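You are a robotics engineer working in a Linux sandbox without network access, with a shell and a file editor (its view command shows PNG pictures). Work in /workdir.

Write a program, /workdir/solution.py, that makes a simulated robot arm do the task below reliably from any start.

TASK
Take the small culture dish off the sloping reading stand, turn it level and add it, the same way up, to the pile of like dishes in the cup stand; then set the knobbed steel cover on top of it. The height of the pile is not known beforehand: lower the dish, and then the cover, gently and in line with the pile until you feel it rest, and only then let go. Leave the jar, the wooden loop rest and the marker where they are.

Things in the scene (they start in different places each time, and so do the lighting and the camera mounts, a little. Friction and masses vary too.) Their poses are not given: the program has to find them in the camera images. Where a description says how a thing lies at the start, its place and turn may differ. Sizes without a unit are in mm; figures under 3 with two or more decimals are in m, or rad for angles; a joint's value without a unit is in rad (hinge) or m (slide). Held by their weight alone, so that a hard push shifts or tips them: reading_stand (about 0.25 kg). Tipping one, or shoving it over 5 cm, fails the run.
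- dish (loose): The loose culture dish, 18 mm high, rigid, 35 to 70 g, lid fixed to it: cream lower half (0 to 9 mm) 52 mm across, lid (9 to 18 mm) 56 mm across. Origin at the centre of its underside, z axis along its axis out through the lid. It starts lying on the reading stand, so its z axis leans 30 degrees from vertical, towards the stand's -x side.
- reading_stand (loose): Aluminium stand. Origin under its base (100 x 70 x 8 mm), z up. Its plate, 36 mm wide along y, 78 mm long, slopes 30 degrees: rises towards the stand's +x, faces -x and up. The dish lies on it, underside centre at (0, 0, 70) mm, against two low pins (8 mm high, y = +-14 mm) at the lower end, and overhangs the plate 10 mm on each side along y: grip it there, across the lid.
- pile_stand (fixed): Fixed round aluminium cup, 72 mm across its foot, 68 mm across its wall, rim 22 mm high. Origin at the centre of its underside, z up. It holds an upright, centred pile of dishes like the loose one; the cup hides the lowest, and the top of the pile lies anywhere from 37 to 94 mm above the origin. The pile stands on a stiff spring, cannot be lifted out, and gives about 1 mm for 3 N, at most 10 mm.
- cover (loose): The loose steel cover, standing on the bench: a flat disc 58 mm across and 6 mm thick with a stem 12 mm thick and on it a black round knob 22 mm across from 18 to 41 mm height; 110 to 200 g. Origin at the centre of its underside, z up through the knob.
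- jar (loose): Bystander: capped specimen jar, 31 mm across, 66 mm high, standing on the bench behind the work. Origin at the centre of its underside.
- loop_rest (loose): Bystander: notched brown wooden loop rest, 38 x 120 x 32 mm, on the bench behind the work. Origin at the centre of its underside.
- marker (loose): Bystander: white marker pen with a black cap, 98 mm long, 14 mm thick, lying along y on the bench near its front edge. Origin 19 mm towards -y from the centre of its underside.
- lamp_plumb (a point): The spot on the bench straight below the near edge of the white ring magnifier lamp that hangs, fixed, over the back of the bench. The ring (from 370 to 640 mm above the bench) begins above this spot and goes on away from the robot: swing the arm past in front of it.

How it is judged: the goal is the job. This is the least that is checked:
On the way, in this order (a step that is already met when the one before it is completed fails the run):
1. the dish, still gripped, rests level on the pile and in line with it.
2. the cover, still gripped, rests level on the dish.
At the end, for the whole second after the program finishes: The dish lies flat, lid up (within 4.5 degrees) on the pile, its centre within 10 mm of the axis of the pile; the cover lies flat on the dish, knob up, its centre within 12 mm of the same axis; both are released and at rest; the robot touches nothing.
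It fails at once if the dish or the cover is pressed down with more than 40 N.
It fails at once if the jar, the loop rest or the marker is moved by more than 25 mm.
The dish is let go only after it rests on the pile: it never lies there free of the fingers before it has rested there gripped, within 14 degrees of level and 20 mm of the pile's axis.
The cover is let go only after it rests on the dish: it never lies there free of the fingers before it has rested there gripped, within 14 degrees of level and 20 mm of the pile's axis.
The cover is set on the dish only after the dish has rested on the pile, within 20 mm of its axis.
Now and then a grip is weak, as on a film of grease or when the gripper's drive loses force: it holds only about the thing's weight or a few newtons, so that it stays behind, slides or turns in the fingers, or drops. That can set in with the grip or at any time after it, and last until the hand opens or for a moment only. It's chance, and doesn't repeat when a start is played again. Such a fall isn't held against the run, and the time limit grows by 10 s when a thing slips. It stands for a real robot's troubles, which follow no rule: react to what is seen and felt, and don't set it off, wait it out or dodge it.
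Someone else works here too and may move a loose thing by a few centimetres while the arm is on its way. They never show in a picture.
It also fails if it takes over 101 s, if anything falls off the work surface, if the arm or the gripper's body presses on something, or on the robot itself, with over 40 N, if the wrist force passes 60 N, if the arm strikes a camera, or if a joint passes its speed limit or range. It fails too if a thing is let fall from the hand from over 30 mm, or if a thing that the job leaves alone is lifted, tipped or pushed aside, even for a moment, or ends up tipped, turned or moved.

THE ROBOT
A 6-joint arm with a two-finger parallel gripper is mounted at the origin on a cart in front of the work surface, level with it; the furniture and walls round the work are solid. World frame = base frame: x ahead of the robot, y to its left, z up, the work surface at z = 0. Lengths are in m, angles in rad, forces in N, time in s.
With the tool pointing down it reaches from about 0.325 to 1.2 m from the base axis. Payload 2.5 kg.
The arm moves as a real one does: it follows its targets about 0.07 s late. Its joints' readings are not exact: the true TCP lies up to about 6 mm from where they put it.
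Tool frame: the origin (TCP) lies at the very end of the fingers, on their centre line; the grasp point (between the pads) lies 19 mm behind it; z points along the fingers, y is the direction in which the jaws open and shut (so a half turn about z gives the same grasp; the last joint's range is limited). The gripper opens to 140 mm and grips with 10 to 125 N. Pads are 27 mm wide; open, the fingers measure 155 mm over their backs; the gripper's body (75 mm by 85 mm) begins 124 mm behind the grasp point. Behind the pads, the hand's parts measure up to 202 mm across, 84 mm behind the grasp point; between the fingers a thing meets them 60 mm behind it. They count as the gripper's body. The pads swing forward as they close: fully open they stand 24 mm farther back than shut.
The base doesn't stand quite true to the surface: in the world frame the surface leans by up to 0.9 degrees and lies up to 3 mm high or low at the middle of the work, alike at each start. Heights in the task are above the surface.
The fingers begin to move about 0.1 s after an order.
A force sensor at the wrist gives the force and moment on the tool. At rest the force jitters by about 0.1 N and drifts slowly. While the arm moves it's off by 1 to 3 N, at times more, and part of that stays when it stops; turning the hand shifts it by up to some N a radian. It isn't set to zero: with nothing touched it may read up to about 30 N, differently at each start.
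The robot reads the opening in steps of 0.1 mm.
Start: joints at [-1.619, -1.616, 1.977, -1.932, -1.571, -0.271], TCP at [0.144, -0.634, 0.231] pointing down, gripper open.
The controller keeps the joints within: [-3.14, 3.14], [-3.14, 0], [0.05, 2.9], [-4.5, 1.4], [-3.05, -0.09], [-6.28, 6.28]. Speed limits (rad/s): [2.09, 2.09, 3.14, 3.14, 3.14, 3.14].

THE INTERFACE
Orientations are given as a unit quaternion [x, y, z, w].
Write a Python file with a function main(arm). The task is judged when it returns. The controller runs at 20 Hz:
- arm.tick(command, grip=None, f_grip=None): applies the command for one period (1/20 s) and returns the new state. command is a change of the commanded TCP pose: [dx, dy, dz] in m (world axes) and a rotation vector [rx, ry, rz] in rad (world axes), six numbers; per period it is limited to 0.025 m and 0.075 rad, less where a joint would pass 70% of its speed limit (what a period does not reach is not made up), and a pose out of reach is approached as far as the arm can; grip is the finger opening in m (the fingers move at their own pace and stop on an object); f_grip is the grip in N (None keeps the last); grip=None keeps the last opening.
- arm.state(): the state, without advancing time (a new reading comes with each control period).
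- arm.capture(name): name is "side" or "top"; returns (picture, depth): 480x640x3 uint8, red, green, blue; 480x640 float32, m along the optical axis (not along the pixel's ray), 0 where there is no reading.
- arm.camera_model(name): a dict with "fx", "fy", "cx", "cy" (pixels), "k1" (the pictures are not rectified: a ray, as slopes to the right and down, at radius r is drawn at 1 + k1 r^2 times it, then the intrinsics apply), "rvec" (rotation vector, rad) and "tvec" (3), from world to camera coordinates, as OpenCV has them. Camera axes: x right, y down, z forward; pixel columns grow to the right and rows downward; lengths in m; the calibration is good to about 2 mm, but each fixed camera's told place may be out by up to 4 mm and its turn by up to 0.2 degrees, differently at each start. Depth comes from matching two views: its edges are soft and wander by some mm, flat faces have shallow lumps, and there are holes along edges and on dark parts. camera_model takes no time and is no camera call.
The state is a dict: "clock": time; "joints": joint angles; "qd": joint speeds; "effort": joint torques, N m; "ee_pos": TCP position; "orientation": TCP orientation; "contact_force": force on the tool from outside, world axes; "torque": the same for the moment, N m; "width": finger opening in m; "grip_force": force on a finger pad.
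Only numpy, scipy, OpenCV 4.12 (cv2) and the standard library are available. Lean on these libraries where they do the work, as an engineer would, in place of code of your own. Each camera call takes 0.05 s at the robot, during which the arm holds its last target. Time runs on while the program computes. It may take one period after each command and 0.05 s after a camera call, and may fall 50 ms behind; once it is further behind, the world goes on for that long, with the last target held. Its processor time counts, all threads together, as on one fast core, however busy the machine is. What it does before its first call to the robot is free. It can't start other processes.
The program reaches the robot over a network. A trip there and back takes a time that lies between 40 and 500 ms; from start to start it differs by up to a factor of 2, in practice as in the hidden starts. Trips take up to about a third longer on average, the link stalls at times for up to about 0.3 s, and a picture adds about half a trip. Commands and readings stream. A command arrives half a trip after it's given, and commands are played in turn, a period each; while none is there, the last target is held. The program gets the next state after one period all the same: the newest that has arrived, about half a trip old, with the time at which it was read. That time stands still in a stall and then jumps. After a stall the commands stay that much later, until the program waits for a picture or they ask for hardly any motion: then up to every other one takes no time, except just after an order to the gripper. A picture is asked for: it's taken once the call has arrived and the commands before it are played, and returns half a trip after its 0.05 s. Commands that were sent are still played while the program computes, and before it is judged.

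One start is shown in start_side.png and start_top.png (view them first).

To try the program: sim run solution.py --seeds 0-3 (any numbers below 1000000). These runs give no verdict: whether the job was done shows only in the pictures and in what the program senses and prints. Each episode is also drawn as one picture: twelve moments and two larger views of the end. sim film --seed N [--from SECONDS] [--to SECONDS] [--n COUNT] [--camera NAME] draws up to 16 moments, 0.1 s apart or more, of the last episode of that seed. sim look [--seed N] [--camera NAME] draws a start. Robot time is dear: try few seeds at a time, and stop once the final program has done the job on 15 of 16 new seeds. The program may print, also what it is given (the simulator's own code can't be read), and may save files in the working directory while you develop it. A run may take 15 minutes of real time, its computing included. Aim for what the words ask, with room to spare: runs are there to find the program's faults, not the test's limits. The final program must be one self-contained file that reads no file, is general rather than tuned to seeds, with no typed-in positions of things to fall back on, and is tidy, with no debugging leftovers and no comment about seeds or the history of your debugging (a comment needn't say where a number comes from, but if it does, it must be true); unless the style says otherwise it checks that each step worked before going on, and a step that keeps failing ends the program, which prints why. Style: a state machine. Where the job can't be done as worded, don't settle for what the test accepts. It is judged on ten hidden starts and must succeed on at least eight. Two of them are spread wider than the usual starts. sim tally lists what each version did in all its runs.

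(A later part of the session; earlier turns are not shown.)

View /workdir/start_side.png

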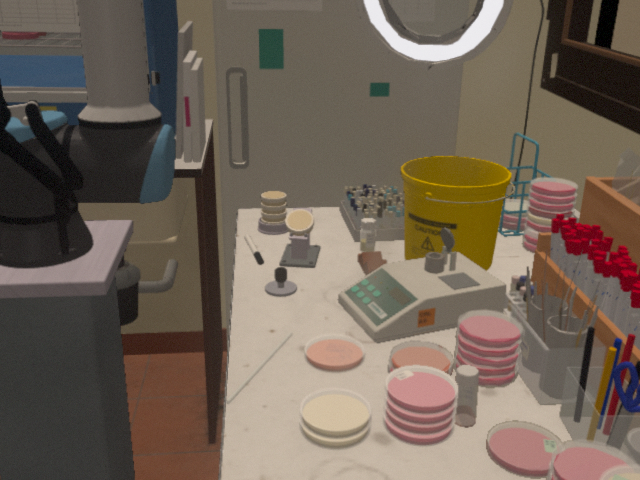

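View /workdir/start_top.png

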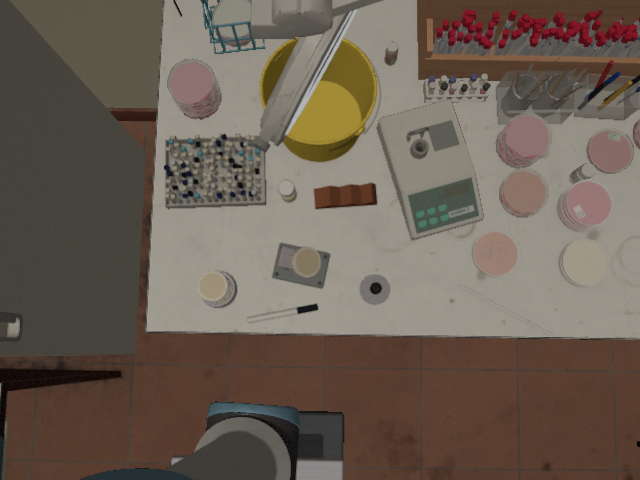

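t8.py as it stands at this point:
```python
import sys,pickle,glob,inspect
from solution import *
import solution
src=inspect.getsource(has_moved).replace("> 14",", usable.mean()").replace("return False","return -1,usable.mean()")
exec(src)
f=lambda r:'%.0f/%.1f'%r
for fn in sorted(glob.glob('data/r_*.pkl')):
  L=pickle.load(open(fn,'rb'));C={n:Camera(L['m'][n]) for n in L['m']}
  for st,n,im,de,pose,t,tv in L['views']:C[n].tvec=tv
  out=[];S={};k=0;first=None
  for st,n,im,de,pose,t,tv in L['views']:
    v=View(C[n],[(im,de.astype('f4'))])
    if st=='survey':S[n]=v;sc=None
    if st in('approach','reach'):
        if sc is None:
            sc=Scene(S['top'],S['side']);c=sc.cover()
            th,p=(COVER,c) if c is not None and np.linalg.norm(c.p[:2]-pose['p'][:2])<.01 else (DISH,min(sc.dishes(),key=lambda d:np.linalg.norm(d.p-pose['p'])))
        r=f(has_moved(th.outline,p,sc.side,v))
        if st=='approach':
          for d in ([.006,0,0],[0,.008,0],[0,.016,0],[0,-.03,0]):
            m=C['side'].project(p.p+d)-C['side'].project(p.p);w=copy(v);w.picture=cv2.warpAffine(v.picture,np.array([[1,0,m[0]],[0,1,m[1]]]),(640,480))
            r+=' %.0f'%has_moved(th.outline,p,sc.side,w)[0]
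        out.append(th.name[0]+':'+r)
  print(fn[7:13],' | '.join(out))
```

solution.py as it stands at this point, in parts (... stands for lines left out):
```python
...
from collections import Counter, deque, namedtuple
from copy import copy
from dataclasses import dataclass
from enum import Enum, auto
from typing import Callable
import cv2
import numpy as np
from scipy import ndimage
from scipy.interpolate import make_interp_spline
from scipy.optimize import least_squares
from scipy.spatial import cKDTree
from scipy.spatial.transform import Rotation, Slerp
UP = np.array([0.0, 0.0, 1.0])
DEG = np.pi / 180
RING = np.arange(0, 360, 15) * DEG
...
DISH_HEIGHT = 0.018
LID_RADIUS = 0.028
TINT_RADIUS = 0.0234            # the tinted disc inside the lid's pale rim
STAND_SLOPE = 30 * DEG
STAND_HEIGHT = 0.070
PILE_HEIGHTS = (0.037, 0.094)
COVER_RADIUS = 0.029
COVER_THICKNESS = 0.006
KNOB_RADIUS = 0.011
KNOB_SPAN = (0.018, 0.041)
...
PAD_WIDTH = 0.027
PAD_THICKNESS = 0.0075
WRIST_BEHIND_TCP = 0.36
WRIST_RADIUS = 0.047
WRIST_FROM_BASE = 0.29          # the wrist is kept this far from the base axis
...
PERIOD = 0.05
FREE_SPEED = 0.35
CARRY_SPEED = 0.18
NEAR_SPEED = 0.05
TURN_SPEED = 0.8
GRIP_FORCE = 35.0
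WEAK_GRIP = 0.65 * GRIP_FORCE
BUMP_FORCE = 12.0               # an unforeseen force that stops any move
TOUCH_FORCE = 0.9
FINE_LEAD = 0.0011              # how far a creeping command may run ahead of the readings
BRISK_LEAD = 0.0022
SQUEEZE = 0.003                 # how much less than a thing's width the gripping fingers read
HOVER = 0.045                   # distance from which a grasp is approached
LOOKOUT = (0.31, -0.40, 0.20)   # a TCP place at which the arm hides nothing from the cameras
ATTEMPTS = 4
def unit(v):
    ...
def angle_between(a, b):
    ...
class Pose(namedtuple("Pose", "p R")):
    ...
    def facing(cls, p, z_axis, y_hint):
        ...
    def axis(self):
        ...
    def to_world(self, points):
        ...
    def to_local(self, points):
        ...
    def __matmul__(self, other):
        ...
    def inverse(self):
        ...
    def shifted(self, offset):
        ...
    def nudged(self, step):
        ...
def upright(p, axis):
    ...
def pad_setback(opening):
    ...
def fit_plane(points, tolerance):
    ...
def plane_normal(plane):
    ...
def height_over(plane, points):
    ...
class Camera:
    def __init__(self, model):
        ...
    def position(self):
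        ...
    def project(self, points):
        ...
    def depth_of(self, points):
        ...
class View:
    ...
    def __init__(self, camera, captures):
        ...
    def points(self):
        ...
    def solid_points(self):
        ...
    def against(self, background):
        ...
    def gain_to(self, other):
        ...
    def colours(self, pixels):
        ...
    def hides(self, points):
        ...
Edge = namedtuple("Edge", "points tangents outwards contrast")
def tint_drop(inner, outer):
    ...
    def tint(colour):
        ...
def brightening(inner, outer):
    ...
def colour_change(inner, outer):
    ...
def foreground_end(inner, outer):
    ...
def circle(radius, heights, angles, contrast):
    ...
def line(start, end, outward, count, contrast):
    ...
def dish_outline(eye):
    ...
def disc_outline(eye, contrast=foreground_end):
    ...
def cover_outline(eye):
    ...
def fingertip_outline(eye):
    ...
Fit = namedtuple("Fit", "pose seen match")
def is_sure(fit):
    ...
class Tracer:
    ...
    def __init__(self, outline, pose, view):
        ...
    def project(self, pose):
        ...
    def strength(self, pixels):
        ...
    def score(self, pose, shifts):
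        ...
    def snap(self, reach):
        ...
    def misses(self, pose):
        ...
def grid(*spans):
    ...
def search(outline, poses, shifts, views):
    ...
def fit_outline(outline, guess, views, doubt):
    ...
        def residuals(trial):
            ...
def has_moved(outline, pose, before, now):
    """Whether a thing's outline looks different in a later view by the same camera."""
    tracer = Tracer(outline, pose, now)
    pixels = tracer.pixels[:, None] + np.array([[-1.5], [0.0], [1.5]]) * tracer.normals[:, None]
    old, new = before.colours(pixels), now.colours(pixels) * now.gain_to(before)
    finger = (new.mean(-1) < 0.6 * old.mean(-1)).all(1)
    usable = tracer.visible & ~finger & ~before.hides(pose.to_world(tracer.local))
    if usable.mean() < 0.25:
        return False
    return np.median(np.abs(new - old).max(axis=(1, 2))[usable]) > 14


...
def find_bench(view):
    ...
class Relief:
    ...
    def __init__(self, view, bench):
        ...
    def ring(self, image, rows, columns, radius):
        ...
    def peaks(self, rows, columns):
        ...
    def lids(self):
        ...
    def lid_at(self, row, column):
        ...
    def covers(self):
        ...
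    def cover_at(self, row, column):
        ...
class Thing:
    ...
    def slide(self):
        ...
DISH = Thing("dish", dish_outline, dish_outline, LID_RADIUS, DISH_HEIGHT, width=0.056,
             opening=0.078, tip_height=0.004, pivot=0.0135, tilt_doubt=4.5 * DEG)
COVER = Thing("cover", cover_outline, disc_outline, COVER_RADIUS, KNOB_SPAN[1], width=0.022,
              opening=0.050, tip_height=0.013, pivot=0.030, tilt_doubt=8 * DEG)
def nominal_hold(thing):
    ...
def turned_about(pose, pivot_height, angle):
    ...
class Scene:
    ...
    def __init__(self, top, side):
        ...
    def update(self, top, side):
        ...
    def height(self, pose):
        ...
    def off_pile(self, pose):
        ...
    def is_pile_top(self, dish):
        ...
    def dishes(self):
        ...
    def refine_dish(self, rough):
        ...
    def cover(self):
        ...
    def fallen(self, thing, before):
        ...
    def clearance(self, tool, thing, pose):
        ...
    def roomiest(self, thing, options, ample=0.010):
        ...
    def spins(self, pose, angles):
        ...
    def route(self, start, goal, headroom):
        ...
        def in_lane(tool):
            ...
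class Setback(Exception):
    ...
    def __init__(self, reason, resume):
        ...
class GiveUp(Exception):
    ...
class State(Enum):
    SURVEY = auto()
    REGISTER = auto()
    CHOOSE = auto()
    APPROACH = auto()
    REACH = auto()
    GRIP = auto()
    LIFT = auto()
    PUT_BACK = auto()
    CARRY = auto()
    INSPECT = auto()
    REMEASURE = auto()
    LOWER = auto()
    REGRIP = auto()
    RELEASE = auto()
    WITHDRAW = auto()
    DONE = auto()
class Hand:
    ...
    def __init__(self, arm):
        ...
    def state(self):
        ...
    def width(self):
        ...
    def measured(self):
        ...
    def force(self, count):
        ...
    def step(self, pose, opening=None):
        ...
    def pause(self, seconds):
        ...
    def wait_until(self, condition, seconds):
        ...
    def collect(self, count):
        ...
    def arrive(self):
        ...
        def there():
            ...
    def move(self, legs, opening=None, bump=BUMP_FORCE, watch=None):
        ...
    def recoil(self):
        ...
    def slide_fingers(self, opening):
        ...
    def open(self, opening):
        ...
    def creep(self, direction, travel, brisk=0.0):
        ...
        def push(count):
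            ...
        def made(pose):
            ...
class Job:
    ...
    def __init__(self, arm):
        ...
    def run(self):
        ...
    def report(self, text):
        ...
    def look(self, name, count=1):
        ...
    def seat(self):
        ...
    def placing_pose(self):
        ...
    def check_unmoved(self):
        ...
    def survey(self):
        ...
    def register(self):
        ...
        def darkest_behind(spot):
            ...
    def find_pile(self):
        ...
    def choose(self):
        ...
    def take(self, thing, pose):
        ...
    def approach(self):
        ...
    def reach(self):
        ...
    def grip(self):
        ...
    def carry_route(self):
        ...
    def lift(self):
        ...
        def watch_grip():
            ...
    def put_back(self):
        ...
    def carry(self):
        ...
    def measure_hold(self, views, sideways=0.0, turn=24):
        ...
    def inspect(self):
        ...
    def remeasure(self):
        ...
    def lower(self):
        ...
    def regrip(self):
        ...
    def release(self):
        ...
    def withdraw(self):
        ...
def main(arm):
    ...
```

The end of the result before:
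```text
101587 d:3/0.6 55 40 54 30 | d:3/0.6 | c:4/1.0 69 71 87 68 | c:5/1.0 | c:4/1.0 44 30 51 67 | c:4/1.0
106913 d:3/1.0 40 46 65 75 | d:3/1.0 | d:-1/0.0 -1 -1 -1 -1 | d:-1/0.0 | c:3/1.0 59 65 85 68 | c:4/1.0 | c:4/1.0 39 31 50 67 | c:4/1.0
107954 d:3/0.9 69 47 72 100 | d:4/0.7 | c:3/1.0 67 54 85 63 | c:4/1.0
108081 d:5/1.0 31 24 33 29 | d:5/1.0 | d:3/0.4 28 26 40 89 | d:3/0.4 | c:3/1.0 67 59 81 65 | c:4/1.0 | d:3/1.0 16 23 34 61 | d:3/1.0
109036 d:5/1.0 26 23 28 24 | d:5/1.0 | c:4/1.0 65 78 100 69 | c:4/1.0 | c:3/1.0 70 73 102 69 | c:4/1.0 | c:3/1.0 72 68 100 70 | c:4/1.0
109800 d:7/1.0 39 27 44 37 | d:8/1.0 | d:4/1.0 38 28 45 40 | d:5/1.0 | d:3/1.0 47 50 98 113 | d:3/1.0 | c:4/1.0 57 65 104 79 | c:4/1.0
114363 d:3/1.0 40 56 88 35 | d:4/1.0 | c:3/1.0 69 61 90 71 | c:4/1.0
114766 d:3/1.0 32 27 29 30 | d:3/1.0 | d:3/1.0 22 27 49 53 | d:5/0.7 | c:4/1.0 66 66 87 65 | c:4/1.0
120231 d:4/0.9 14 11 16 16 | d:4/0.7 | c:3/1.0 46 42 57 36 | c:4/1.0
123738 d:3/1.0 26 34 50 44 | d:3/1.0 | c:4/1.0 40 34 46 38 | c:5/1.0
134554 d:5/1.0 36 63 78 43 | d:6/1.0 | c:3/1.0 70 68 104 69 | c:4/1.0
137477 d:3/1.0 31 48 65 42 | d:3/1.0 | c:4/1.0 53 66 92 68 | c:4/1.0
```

```bash
cd /workdir; python3 - <<'E'
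s=open('solution.py').read()
def rep(a,b):
    global s
    assert s.count(a)==1,(s.count(a),a)
    s=s.replace(a,b)
rep('''    return np.median(np.abs(new - old).max(axis=(1, 2))[usable]) > 14''','''    change = (new - old)[usable]
    change -= np.clip(np.median(change, axis=(0, 1)), -5, 5)  # what is left of the exposure's drift
    return np.percentile(np.abs(change).max(axis=(1, 2)), 60) > 10''')
open('solution.py','w').write(s)
E
sed -i 's/"> 14"/"> 10"/' t8.py; python3 t8.py
```

```text
101587 d:3/0.6 53 41 55 50 | d:3/0.6 | c:4/1.0 84 79 93 75 | c:5/1.0 | c:4/1.0 54 34 60 68 | c:5/1.0
106913 d:3/1.0 69 49 75 81 | d:3/1.0 | d:-1/0.0 -1 -1 -1 -1 | d:-1/0.0 | c:4/1.0 77 71 98 75 | c:4/1.0 | c:4/1.0 42 34 59 65 | c:5/1.0
107954 d:3/0.9 72 51 75 100 | d:4/0.7 | c:3/1.0 82 70 95 67 | c:4/1.0
108081 d:3/1.0 31 35 75 36 | d:3/1.0 | d:4/0.4 28 23 39 107 | d:4/0.4 | c:3/1.0 79 70 97 66 | c:4/1.0 | d:3/1.0 20 21 36 87 | d:3/1.0
109036 d:3/1.0 29 31 64 24 | d:3/1.0 | c:4/1.0 88 89 106 76 | c:4/1.0 | c:4/1.0 93 93 108 79 | c:4/1.0 | c:4/1.0 93 90 110 77 | c:4/1.0
109800 d:5/1.0 41 32 66 38 | d:4/1.0 | d:4/1.0 41 35 76 40 | d:4/1.0 | d:3/1.0 52 53 103 109 | d:3/1.0 | c:4/1.0 76 77 111 81 | c:4/1.0
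114363 d:3/1.0 60 61 89 91 | d:4/1.0 | c:3/1.0 85 78 100 71 | c:4/1.0
114766 d:3/1.0 31 34 48 27 | d:3/1.0 | d:3/1.0 24 29 52 51 | d:11/0.7 | c:4/1.0 79 78 89 74 | c:4/1.0
120231 d:4/0.9 14 11 18 16 | d:4/0.7 | c:3/1.0 55 46 55 43 | c:4/1.0
123738 d:3/1.0 43 40 58 52 | d:3/1.0 | c:4/1.0 48 39 50 42 | c:4/1.0
134554 d:4/1.0 38 66 85 102 | d:5/1.0 | c:3/1.0 93 82 111 81 | c:4/1.0
137477 d:3/1.0 35 53 71 82 | d:3/1.0 | c:4/1.0 74 71 94 69 | c:5/1.0
```

```bash
cd /workdir; sed -i 's/return np.percentile(np.abs(change).max(axis=(1, 2)), 60) > 10/return np.median(np.abs(change).max(axis=(1, 2))) > 8/' solution.py; sed -i 's/"> 10"/"> 8"/' t8.py; python3 t8.py | grep -E "114766|120231|109800"; cat solution.py
```

```text
109800 d:4/1.0 38 24 39 37 | d:4/1.0 | d:3/1.0 38 24 40 39 | d:4/1.0 | d:3/1.0 47 50 98 108 | d:3/1.0 | c:4/1.0 58 65 99 75 | c:4/1.0
114766 d:3/1.0 28 28 32 25 | d:3/1.0 | d:3/1.0 22 28 49 48 | d:6/0.7 | c:3/1.0 67 65 82 67 | c:4/1.0
120231 d:3/0.9 13 11 16 16 | d:4/0.7 | c:3/1.0 44 41 52 39 | c:3/1.0
"""Put the culture dish from the reading stand on the pile, then the steel cover on the dish.

The program is a state machine (class Job). Things are detected in the top camera's depth
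and located by fitting their outlines in both pictures, after both cameras have been
registered to the arm by a look at the fingertips. Things are set down by touch.
"""
from collections import Counter, deque, namedtuple
from copy import copy
from dataclasses import dataclass
from enum import Enum, auto
from typing import Callable

import cv2
import numpy as np
from scipy import ndimage
from scipy.interpolate import make_interp_spline
from scipy.optimize import least_squares
from scipy.spatial import cKDTree
from scipy.spatial.transform import Rotation, Slerp

UP = np.array([0.0, 0.0, 1.0])
DEG = np.pi / 180
RING = np.arange(0, 360, 15) * DEG

# The things, in m.
DISH_HEIGHT = 0.018
LID_RADIUS = 0.028
TINT_RADIUS = 0.0234            # the tinted disc inside the lid's pale rim
STAND_SLOPE = 30 * DEG
STAND_HEIGHT = 0.070
PILE_HEIGHTS = (0.037, 0.094)
COVER_RADIUS = 0.029
COVER_THICKNESS = 0.006
KNOB_RADIUS = 0.011
KNOB_SPAN = (0.018, 0.041)

# The hand, in m.
PAD_WIDTH = 0.027
PAD_THICKNESS = 0.0075
WRIST_BEHIND_TCP = 0.36
WRIST_RADIUS = 0.047
WRIST_FROM_BASE = 0.29          # the wrist is kept this far from the base axis

# How the arm works.
PERIOD = 0.05
FREE_SPEED = 0.35
CARRY_SPEED = 0.18
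NEAR_SPEED = 0.05
TURN_SPEED = 0.8
GRIP_FORCE = 35.0
WEAK_GRIP = 0.65 * GRIP_FORCE
BUMP_FORCE = 12.0               # an unforeseen force that stops any move
TOUCH_FORCE = 0.9
FINE_LEAD = 0.0011              # how far a creeping command may run ahead of the readings
BRISK_LEAD = 0.0022
SQUEEZE = 0.003                 # how much less than a thing's width the gripping fingers read
HOVER = 0.045                   # distance from which a grasp is approached
LOOKOUT = (0.31, -0.40, 0.20)   # a TCP place at which the arm hides nothing from the cameras
ATTEMPTS = 4


# ---------------------------------------------------------------- geometry

def unit(v):
    return v / np.linalg.norm(v, axis=-1, keepdims=True)


def angle_between(a, b):
    return np.arccos(np.clip(unit(a) @ unit(b), -1.0, 1.0))


class Pose(namedtuple("Pose", "p R")):
    """A position and a rotation matrix."""

    @classmethod
    def facing(cls, p, z_axis, y_hint):
        z = unit(np.asarray(z_axis, float))
        x = unit(np.cross(y_hint, z))
        return cls(np.asarray(p, float), np.column_stack([x, np.cross(z, x), z]))

    @property
    def axis(self):
        return self.R[:, 2]

    def to_world(self, points):
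        return np.asarray(points) @ self.R.T + self.p

    def to_local(self, points):
        return (np.asarray(points) - self.p) @ self.R

    def __matmul__(self, other):
        return Pose(self.to_world(other.p), self.R @ other.R)

    def inverse(self):
        return Pose(-self.p @ self.R, self.R.T)

    def shifted(self, offset):
        return Pose(self.p + offset, self.R)

    def nudged(self, step):
        """This pose moved by a translation and a rotation vector, both in its own axes."""
        return self @ Pose(step[:3], cv2.Rodrigues(step[3:])[0])


def upright(p, axis):
    """Pose of a round thing; its y axis is horizontal if it leans, else near world x."""
    leans = angle_between(axis, UP) > 5 * DEG
    return Pose.facing(p, axis, np.cross(axis, UP) if leans else [-1.0, 0.0, 0.0])


def pad_setback(opening):
    """How far the fingertips stand behind the TCP: each swings on a 0.1 m link."""
    shut = -0.049
    return 0.1 * (np.sqrt(1 - shut ** 2) - np.sqrt(1 - (shut + opening / 0.2) ** 2))


def fit_plane(points, tolerance):
    """Robust plane z = a x + b y + c through points; returns (a, b, c)."""
    design = np.column_stack([points[:, :2], np.ones(len(points))])
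    start = [0.0, 0.0, np.median(points[:, 2])]
    return least_squares(lambda c: design @ c - points[:, 2], start, jac=lambda c: design.copy(),
                         loss="cauchy", f_scale=tolerance).x


def plane_normal(plane):
    return unit(np.array([-plane[0], -plane[1], 1.0]))


def height_over(plane, points):
    return points[..., 2] - points[..., :2] @ plane[:2] - plane[2]


# ---------------------------------------------------------------- cameras

class Camera:
    def __init__(self, model):
        self.K = np.array([[model["fx"], 0, model["cx"]], [0, model["fy"], model["cy"]], [0, 0, 1]])
        self.distortion = np.array([model["k1"], 0.0, 0.0, 0.0])
        self.rvec = np.array(model["rvec"], float)
        self.tvec = np.array(model["tvec"], float)
        self.R = cv2.Rodrigues(self.rvec)[0]
        self.depth_scale = 1.0
        pixels = np.dstack(np.meshgrid(np.arange(640.0), np.arange(480.0)))
        slopes = cv2.undistortPoints(pixels.reshape(-1, 1, 2), self.K, self.distortion)
        self.rays = np.dstack([slopes.reshape(480, 640, 2), np.ones((480, 640))]) @ self.R

    @property
    def position(self):
        return -self.tvec @ self.R

    def project(self, points):
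        flat = np.asarray(points, float).reshape(-1, 3)
        pixels = cv2.projectPoints(flat, self.rvec, self.tvec, self.K, self.distortion)[0]
        return pixels.reshape(np.shape(points)[:-1] + (2,))

    def depth_of(self, points):
        return points @ self.R[2] + self.tvec[2]


class View:
    """One or more captures of a still scene by one camera, averaged."""

    def __init__(self, camera, captures):
        self.camera = camera
        self.picture = np.mean([picture for picture, _ in captures], axis=0, dtype=np.float32)
        depths = np.array([depth for _, depth in captures])
        self.depth = depths.sum(0) / np.maximum((depths > 0).sum(0), 1).astype(np.float32)
        self.valid = self.depth > 0

    def points(self):
        """The world point of each pixel."""
        depth = self.depth * self.camera.depth_scale
        return self.camera.position + self.camera.rays * depth[..., None]

    def solid_points(self):
        """World points without those that float between surfaces at depth edges."""
        window = np.ones((3, 3), np.uint8)
        smooth = cv2.morphologyEx(self.depth, cv2.MORPH_GRADIENT, window) < 0.03
        return self.points()[smooth & self.valid]

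    def against(self, background):
        """A view of what differs from a background; its second channel is the least nearby."""
        change = np.linalg.norm(self.picture * self.gain_to(background) - background.picture, axis=-1)
        least = cv2.erode(change, np.ones((3, 3)))
        view = copy(self)
        view.picture = np.dstack([change, least])
        return view

    def gain_to(self, other):
        """The factor that makes this picture as bright as another by the same camera."""
        return np.median((other.picture[::8, ::8] + 1) / (self.picture[::8, ::8] + 1))

    def colours(self, pixels):
        return cv2.remap(self.picture, pixels.astype(np.float32), None, cv2.INTER_CUBIC)

    def hides(self, points):
        """For each point, whether it is out of the picture or well behind something."""
        pixels = self.camera.project(points)
        inside = np.all((pixels > 4) & (pixels < [635, 475]), axis=-1)
        depth = cv2.remap(self.depth, pixels[None].astype(np.float32), None, cv2.INTER_NEAREST)[0]
        gap = self.camera.depth_of(points) - depth * self.camera.depth_scale
        return ~inside | ((depth > 0) & (gap > 0.06))


# ---------------------------------------------------------------- outlines
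# An outline is a list of Edges in the thing's own frame, made for an eye at a given place.

Edge = namedtuple("Edge", "points tangents outwards contrast")


def tint_drop(inner, outer):
    """Edge strength where yellow gives way to grey or white; 1 is a just usable edge."""
    def tint(colour):
        return colour[..., :2].mean(-1) - colour[..., 2]
    return (tint(inner) - tint(outer)) / 2.5


def brightening(inner, outer):
    return (outer - inner).mean(-1) / 6


def colour_change(inner, outer):
    return np.linalg.norm(outer - inner, axis=-1) / 7


def foreground_end(inner, outer):
    """Edge strength, in a view set against its background, where that background begins."""
    return (inner[..., 0] - outer[..., 0]) / 4 * np.clip((22 - outer[..., 1]) / 12, 0, 1)


def circle(radius, heights, angles, contrast):
    radial = np.column_stack([np.cos(angles), np.sin(angles), np.zeros(len(angles))])
    points = radius * radial + np.multiply.outer(heights, UP)
    return Edge(points, np.cross(UP, radial), radial, contrast)


def line(start, end, outward, count, contrast):
    points = np.linspace(start, end, count)
    return Edge(points, np.tile(unit(points[-1] - points[0]), (count, 1)),
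                np.tile(outward, (count, 1)), contrast)


def dish_outline(eye):
    """The tinted disc in the lid."""
    return [circle(TINT_RADIUS, DISH_HEIGHT, np.arange(0, 360, 7.5) * DEG, tint_drop)]


def disc_outline(eye, contrast=foreground_end):
    """The cover's disc; a low eye sees both its near edges, but not the far one behind the knob."""
    angles = np.arange(0, 360, 7.5) * DEG
    facing = np.cos(angles - np.arctan2(eye[1], eye[0]))
    heights = np.where(facing > 0, 0.0, COVER_THICKNESS)
    if angle_between(eye, UP) < 35 * DEG:
        return [circle(COVER_RADIUS, heights, angles, contrast)]
    return [circle(COVER_RADIUS, heights[facing > -0.75], angles[facing > -0.75], contrast),
            circle(COVER_RADIUS, COVER_THICKNESS - 0.001, angles[facing > 0.2], colour_change)]


def cover_outline(eye):
    """The cover's disc and its black knob."""
    low, high = KNOB_SPAN[0] + 0.002, KNOB_SPAN[1] - 0.002
    near = np.cos(RING - np.arctan2(eye[1], eye[0])) > 0
    edges = disc_outline(eye, colour_change)
    edges.append(circle(KNOB_RADIUS, np.where(near, low, high), RING, brightening))
    for flank in np.outer([-1, 1], unit(np.cross(UP, eye))):
        foot = KNOB_RADIUS * flank
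        edges.append(line(foot + low * UP, foot + high * UP, flank, 6, brightening))
    return edges


def fingertip_outline(eye):
    """The tip of the shut fingers, in the tool frame, for an eye behind it and off to +-x."""
    half = PAD_WIDTH / 2
    front = np.sign(eye[0]) * half
    edges = [line([front, -0.004, 0], [front, 0.004, 0], UP, 12, brightening)]
    for side in (-1, 1):
        y = side * PAD_THICKNESS
        edges.append(line([front, y, -0.022], [front, y, -0.003], [0, side, 0], 12, brightening))
    return edges


Fit = namedtuple("Fit", "pose seen match")


def is_sure(fit):
    return fit.seen > 0.6 and fit.match > 0.55


class Tracer:
    """An outline as one view shows it."""

    def __init__(self, outline, pose, view):
        self.view = view
        edges = outline(pose.to_local(view.camera.position))
        self.local, tangents, outwards = (np.vstack([e[i] for e in edges]) for i in range(3))
        ends = np.cumsum([len(e.points) for e in edges])
        self.parts = [(slice(end - len(e.points), end), e.contrast) for e, end in zip(edges, ends)]
        self.pixels = self.project(pose)
        along, out = (view.camera.project(pose.to_world(self.local + 1e-3 * step)) - self.pixels
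                      for step in (tangents, outwards))
        normals = unit(along[:, ::-1] * [1, -1])
        self.normals = normals * np.sign(np.sum(normals * out, axis=1, keepdims=True))
        self.visible = ~view.hides(pose.to_world(self.local))

    def project(self, pose):
        return self.view.camera.project(pose.to_world(self.local))

    def strength(self, pixels):
        """Edge strength at pixels, an array of (outline point, trial, 2)."""
        step = 0.6 * self.normals[:, None]
        inner, outer = self.view.colours(pixels - step), self.view.colours(pixels + step)
        return np.vstack([contrast(inner[part], outer[part]) for part, contrast in self.parts])

    def score(self, pose, shifts):
        """How well the picture bears out the outline at its pose moved by each of the shifts."""
        camera = self.view.camera
        moves = camera.project(pose.p + shifts) - camera.project(pose.p)
        strength = self.strength(self.pixels[:, None] + moves)[self.visible]
        return (np.sign(strength) * np.log1p(np.abs(strength))).sum(0)

    def snap(self, reach):
        """Find the edge within reach pixels of each outline point."""
        offsets = np.arange(-reach, reach + 0.01, 0.125)
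        strength = self.strength(self.pixels[:, None] + offsets[:, None] * self.normals[:, None])
        best = np.argmax(strength * (1 - 0.3 * (offsets / reach) ** 2), axis=1)
        rows = np.arange(len(best))
        nearby = np.abs(offsets - offsets[best, None]) <= 0.5
        best = np.argmax(np.where(nearby, strength, -np.inf), axis=1)
        self.found = self.visible & (strength[rows, best] > 1) & (np.abs(offsets[best]) < reach)
        self.edge = self.pixels + offsets[best, None] * self.normals

    def misses(self, pose):
        """Distances in pixels from the outline at a pose to the edges found."""
        return np.sum((self.project(pose) - self.edge) * self.normals, axis=1)[self.found]


def grid(*spans):
    """All offsets on a grid, given (low, high, step) for each of its axes."""
    axes = [np.arange(low, high + step / 2, step) for low, high, step in spans]
    return np.stack(np.meshgrid(*axes, indexing="ij"), axis=-1).reshape(-1, len(spans))


def search(outline, poses, shifts, views):
    """Of all the poses, each moved by all the shifts, the one the pictures bear out best."""
    scores = [sum(Tracer(outline, pose, view).score(pose, shifts) for view in views)
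              for pose in poses]
    best, shift = np.unravel_index(np.argmax(scores), np.shape(scores))
    return poses[best].shifted(shifts[shift])


def fit_outline(outline, guess, views, doubt):
    """Fit a thing's pose to the pictures.

    doubt is the expected error of the guess: three lengths and three angles in its own axes.
    The result tells how much of the outline is in view (1 for each full view) and what share
    of that lies on an edge.
    """
    doubt = np.asarray(doubt, float)
    step = np.zeros(6)
    for reach in (2.0, 1.5, 1.25):
        tracers = [Tracer(outline, guess.nudged(step * doubt), view) for view in views]
        for tracer in tracers:
            tracer.snap(reach)

        def residuals(trial):
            pose = guess.nudged(trial * doubt)
            return np.concatenate([0.6 * np.arcsinh(t.misses(pose) / 0.3) for t in tracers] + [trial])

        step = least_squares(residuals, step, ftol=1e-3, max_nfev=10).x
    pose = guess.nudged(step * doubt)
    visible = sum(t.visible.sum() for t in tracers)
    matched = sum(np.sum(np.abs(t.misses(pose)) < 0.7) for t in tracers)
< truncated lines 376-909 >
...op", 2)
        self.hand.arrive()
        if self.scene is None:
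            self.scene = Scene(top, side)
        else:
            self.scene.update(top, side)
        return State.CHOOSE if self.registered else State.REGISTER

    def register(self):
        """Show the fingertips to both cameras and correct each camera's place to agree with the arm."""
        scene = self.scene

        def darkest_behind(spot):
            return min(cv2.getRectSubPix(view.picture, (21, 21), tuple(view.camera.project(spot)))
                       .mean(-1).min() for view in (scene.top, scene.side))

        stand_lids = [pose for pose in scene.relief.lids() if abs(scene.height(pose) - STAND_HEIGHT) < 0.01
                      and abs(angle_between(pose.axis, scene.up) - STAND_SLOPE) < 12 * DEG]
        if not stand_lids:
            raise Setback("no dish is seen on the reading stand", State.SURVEY)
        over_dish = np.array([scene.lane, stand_lids[0].p[1], 0.16])
        spots = over_dish + grid((-0.06, -0.02, 0.04), (-0.06, 0.0, 0.03), (0, 0, 1))
        spot = sorted(spots, key=darkest_behind, reverse=True)[self.setbacks[State.REGISTER, DISH]]
        to_top, to_side = (unit(self.cameras[name].position - spot) for name in ("top", "side"))
        tool = Pose.facing(spot, -(to_top + to_side), np.cross(to_side, to_top))
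        self.hand.move([(pose, FREE_SPEED) for pose in scene.route(self.hand.pose, tool, 0.04)], 0.0)
        self.hand.pause(0.15)
        views = [self.look(name) for name in self.cameras]
        self.hand.arrive()
        tool, errors = self.hand.measured, []
        for view in views:
            shifts = grid((-0.016, 0.016, 0.002), (-0.016, 0.016, 0.002)) @ view.camera.R[:2]
            start = search(fingertip_outline, [tool], shifts, [view])
            fit = fit_outline(fingertip_outline, start, [view], [0.004] * 3 + [0] * 3)
            if fit.match < 0.7:
                raise Setback("the fingertips were not made out", State.REGISTER)
            ray = unit(tool.p - view.camera.position)
            errors.append(np.cross(ray, np.cross(fit.pose.p - tool.p, ray)))
        for view, error in zip(views, errors):
            view.camera.tvec += view.camera.R @ error
        self.registered = True
        scene.update(scene.top, scene.side)
        return State.CHOOSE

    def find_pile(self):
        """Set the top camera's depth right by the dish that both cameras see, then find the pile."""
        scene, camera = self.scene, self.cameras["top"]
        leaning = [pose for pose in scene.dishes() if angle_between(pose.axis, scene.up) > 15 * DEG]
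        if not leaning or not is_sure(fit_outline(dish_outline, leaning[0], [scene.side], [0.001] * 3 + [0] * 3)):
            raise Setback("the cameras do not agree on a dish on the reading stand", State.WITHDRAW)
        lid = leaning[0].shifted(DISH_HEIGHT * leaning[0].axis)
        points = scene.relief.points[scene.top.valid]
        local = lid.to_local(points)
        on_lid = (np.hypot(local[:, 0], local[:, 1]) < 0.018) & (np.abs(local[:, 2]) < 0.025)
        distance = (camera.position - lid.p) @ lid.axis
        camera.depth_scale *= distance / (distance - np.median(local[on_lid, 2]))
        scene.update(scene.top, scene.side)
        for pose in scene.dishes():
            top = pose.shifted(DISH_HEIGHT * pose.axis)
            if (angle_between(pose.axis, scene.up) < 5 * DEG
                    and PILE_HEIGHTS[0] - 0.008 < scene.height(top) < PILE_HEIGHTS[1] + 0.008):
                scene.pile = top
                return
        raise Setback("the pile is not seen", State.WITHDRAW)

    def choose(self):
        """Tell from the last survey what is left to do."""
        scene = self.scene
        if scene.pile is None:
            self.find_pile()
        cover = scene.cover()
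        if cover is not None and scene.off_pile(cover)[0] < 0.03:
            offset, height = scene.off_pile(cover)
            if DISH not in self.seated or height < DISH_HEIGHT / 2:
                raise GiveUp("the cover lies on the pile without the dish under it")
            if COVER in self.seated and offset < 0.007:
                self.report(f"done: the cover lies on the dish, {offset * 1e3:.1f} mm off the axis")
                return State.DONE
            return self.take(COVER, cover)
        dish = next((pose for pose in scene.dishes() if not scene.is_pile_top(pose)), None)
        if dish is not None and DISH in self.seated:
            offset, height = scene.off_pile(dish)
            if offset < 0.006 and abs(height) < 0.006:
                self.report(f"the dish lies on the pile, {offset * 1e3:.1f} mm off its axis")
                return self.take(COVER, cover)
        return self.take(DISH, dish)

    def take(self, thing, pose):
        """Plan the grasp of a thing at a pose; without a pose, look for it where it may have fallen."""
        scene, self.thing = self.scene, thing
        if pose is None and thing in self.relief_before:
            pose = scene.fallen(thing, self.relief_before[thing])
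        if pose is None:
            raise Setback(f"the {thing.name} is not seen lying the right way up", State.WITHDRAW)
        if thing in self.seated:
            self.seated.remove(thing)
            raise Setback(f"the {thing.name} does not lie in line with the pile", State.CHOOSE)
        tilt, hold = angle_between(pose.axis, scene.up), nominal_hold(thing)
        if tilt < 5 * DEG:
            if abs(scene.height(pose)) < 0.006 and thing is DISH:
                pose = pose.shifted(-scene.height(pose) * UP)
            options = [(spun, hold) for spun in scene.spins(pose, sorted(range(-90, 90, 15), key=abs))]
        else:
            # The jaws stay horizontal; where room is short, the hand leans less than the thing.
            way = 1.0 if pose.R[:, 1] @ self.hand.pose.R[:, 1] > 0 else -1.0
            pose = Pose.facing(pose.p, pose.axis, way * pose.R[:, 1])
            pitches = np.arange(np.clip(tilt - 40 * DEG, 0.0, 40 * DEG), min(tilt, 46 * DEG), 5 * DEG)
            options = [(pose, turned_about(hold, thing.pivot, -way * pitch)) for pitch in pitches]
        self.target, self.hold, room = scene.roomiest(thing, options, 0.010 if tilt < 5 * DEG else 0.005)
        if room < 0.0:
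            raise Setback(f"there is no room to grip the {thing.name}", State.WITHDRAW)
        self.grasp = self.target @ self.hold.inverse()
        self.relief_before[thing] = scene.relief
        return State.APPROACH

    def approach(self):
        """Bring the open hand over the thing and see that it is still there."""
        hover = self.grasp.shifted(-HOVER * self.grasp.axis)
        legs = [(pose, FREE_SPEED) for pose in self.scene.route(self.hand.pose, hover, 0.025)]
        self.hand.move(legs + [(hover, CARRY_SPEED)], self.thing.opening)
        self.check_unmoved()
        return State.REACH

    def reach(self):
        """Put the fingers round the thing."""
        self.hand.move([(self.grasp, NEAR_SPEED)], bump=5.0)
        self.check_unmoved()
        return State.GRIP

    def grip(self):
        """Close the fingers, and check that they hold the thing firmly."""
        hand, thing = self.hand, self.thing
        hand.slide_fingers(thing.width - 4 * SQUEEZE)
        firm = hand.wait_until(lambda: hand.state["grip_force"] > WEAK_GRIP, 1.2)
        hand.collect(2)
        if abs(hand.width - (thing.width - SQUEEZE)) > 0.004:
            raise Setback(f"the fingers closed to {hand.width * 1e3:.0f} mm on the {thing.name}",
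                          State.WITHDRAW)
        if not firm:
            raise Setback(f"the grip on the {thing.name} is weak", State.REGRIP)
        hand.holding = thing
        return State.LIFT

    def carry_route(self):
        """Tool poses that take the thing over the pile, to where the side camera sees it."""
        hand, thing = self.hand, self.thing
        rim = self.seat().to_world(circle(thing.radius, 0.0, RING, None).points)
        rise = thing.slide + 0.006
        while rise < 0.09 and self.scene.side.hides(rim + rise * UP).any():
            rise += 0.005
        droop = thing.radius * np.sin(angle_between((hand.pose @ self.hold).axis, UP))
        return self.scene.route(hand.pose, self.placing_pose().shifted(rise * UP),
                                thing.tip_height + droop / 2 + 0.012)

    def lift(self):
        """Lift the thing straight up, so that it lands where it was if it slips."""
        hand = self.hand

        def watch_grip():
            if max(state["grip_force"] for state in list(hand.readings)[-2:]) < WEAK_GRIP:
                raise Setback(f"the grip on the {self.thing.name} has weakened", State.PUT_BACK)

        height = max(self.carry_route()[0].p[2] - hand.pose.p[2], 0.015)
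        hand.move([(hand.pose.shifted(0.015 * UP), NEAR_SPEED),
                   (hand.pose.shifted(height * UP), 2 * NEAR_SPEED)], watch=watch_grip)
        return State.CARRY

    def put_back(self):
        """Set a weakly held thing down where it was lifted from."""
        hand = self.hand
        near = self.grasp.shifted((self.thing.slide + 0.005) * UP)
        if hand.pose.p[2] > near.p[2]:
            hand.move([(near, 2 * NEAR_SPEED)], bump=5.0)
        hand.creep(-UP, hand.pose.p[2] - self.grasp.p[2])
        return State.REGRIP

    def carry(self):
        """Turn the thing level and bring it over the pile."""
        route = self.carry_route()
        self.hand.move([(route[0], NEAR_SPEED)] + [(pose, CARRY_SPEED) for pose in route[1:]])
        return State.INSPECT

    def measure_hold(self, views, sideways=0.0, turn=24):
        """Fit the pose of the thing in hand, which may have slid and turned in the pads."""
        tool, thing = self.hand.measured, self.thing
        if thing is COVER:
            if self.scene.off_pile(self.target)[0] < 0.06:  # the background shows the cover itself
                return Fit(tool @ self.hold, 0.0, 0.0)
            views = [view.against(self.scene.side) for view in views]
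        poses = [turned_about(tool @ self.hold, thing.pivot, angle * DEG)
                 for angle in range(-turn, turn + 1, 4)]
        shifts = grid((-sideways, sideways, 0.002), (-0.0015, 0.0015, 0.0015),
                      (-0.012, thing.slide, 0.0015)) @ tool.R.T
        start = search(thing.held_outline, poses, shifts, views)
        return fit_outline(thing.held_outline, start, views,
                           [0.002 if sideways else 0.0, 0.002, 0.002, 0, 0.05, 0])

    def inspect(self):
        """See from the side how the thing sits in the fingers."""
        hand, thing = self.hand, self.thing
        hand.pause(0.15)
        side = self.look("side")
        hand.arrive()
        fit = self.measure_hold([side])
        hold = hand.measured.inverse() @ fit.pose
        turned = angle_between(hold.axis, self.hold.axis) > thing.tilt_doubt
        if thing is DISH and (not is_sure(fit) or turned or abs(hold.p[2] - self.hold.p[2]) > 0.005):
            raise Setback("the dish has shifted in the fingers", State.REMEASURE)
        if is_sure(fit):
            self.hold = hold if turned else Pose(np.array([self.hold.p[0], *hold.p[1:]]), self.hold.R)
        return State.LOWER

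    def remeasure(self):
        """Lean the hand so that both cameras see the dish in it, then level it anew."""
        hand = self.hand
        spot = hand.pose.p + 0.012 * UP
        to_top, to_side = (unit(self.cameras[name].position - spot) for name in ("top", "side"))
        show = Pose.facing(spot, -(to_top + to_side), np.cross(to_side, to_top))
        hand.move([(Pose(spot, hand.pose.R), NEAR_SPEED), (show, NEAR_SPEED)])
        hand.pause(0.15)
        views = [self.look(name) for name in self.cameras]
        hand.arrive()
        fit = self.measure_hold(views, sideways=0.012, turn=48)
        if not is_sure(fit):
            raise Setback("the dish is not made out in the fingers", State.REMEASURE)
        self.hold = hand.measured.inverse() @ fit.pose
        over = self.placing_pose()
        over = over.shifted((spot[2] - over.p[2]) * UP)
        hand.move([(over, NEAR_SPEED), (over.shifted(-0.012 * UP), NEAR_SPEED)])
        return State.INSPECT

    def lower(self):
        """Lower the thing in line with the pile until it is felt to rest, and see that it is level."""
        hand, thing, up = self.hand, self.thing, self.scene.up
        rest = self.placing_pose()
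        # Below this gap the fingertips could press on the thing if it slipped down onto the pile.
        tips = self.hold.to_local([[-PAD_WIDTH / 2, 0, 0], [PAD_WIDTH / 2, 0, 0]])
        gap = max(thing.height - tips[:, 2].min(), 0.010) + 0.002
        height = max(hand.pose.p[2] - rest.p[2], gap)
        hand.move([(rest.shifted(height * up), NEAR_SPEED), (rest.shifted(gap * up), NEAR_SPEED)], bump=5.0)
        push, travel = hand.creep(-up, gap + 0.010, brisk=gap - 0.003)
        fit = self.measure_hold([self.look("side")])
        if is_sure(fit):
            x, y, z = self.seat().to_local(fit.pose.p)
            in_place = (np.hypot(x, y) < 0.007 and abs(z) < 0.006
                        and angle_between(fit.pose.axis, up) < thing.tilt_doubt + 1.5 * DEG)
        else:
            in_place = push > TOUCH_FORCE and (thing is COVER or travel > gap - 0.005)
        if not in_place:
            raise Setback(f"the {thing.name} does not lie level on the pile", State.CARRY)
        if push < TOUCH_FORCE:
            self.hold = nominal_hold(thing)
            self.grasp = self.placing_pose()
            raise Setback(f"the {thing.name} lies on the pile but slides in the fingers", State.REGRIP)
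        self.report(f"the {thing.name} rests on the pile, pressed with {push:.1f} N")
        self.seated.add(thing)
        return State.RELEASE

    def regrip(self):
        """Open the hand for a fresh grip of the thing where it lies."""
        self.hand.open(self.thing.opening)
        self.hand.move([(self.grasp, NEAR_SPEED)], bump=5.0)
        return State.GRIP

    def release(self):
        self.hand.open(self.thing.opening)
        return State.WITHDRAW

    def withdraw(self):
        """Back the open hand away and take the arm out of the cameras' way."""
        hand = self.hand
        if hand.opening < self.thing.opening:
            hand.move([(hand.pose.shifted(0.003 * UP), NEAR_SPEED)], bump=np.inf)
            hand.open(self.thing.opening)
        clear = hand.pose.shifted(-0.03 * hand.pose.axis)
        lookout = Pose.facing(LOOKOUT, -UP, [-1.0, 0.0, 0.0])
        if np.linalg.norm(hand.pose.p - lookout.p) > 0.01:
            route = self.scene.route(clear, lookout, 0.05)
            hand.move([(clear, 2 * NEAR_SPEED), (route[0], CARRY_SPEED)]
                      + [(pose, FREE_SPEED) for pose in route[1:]])
        return State.SURVEY


def main(arm):
    job = Job(arm)
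    try:
        job.run()
    except GiveUp as reason:
        job.report(f"stopped: {reason}")
```

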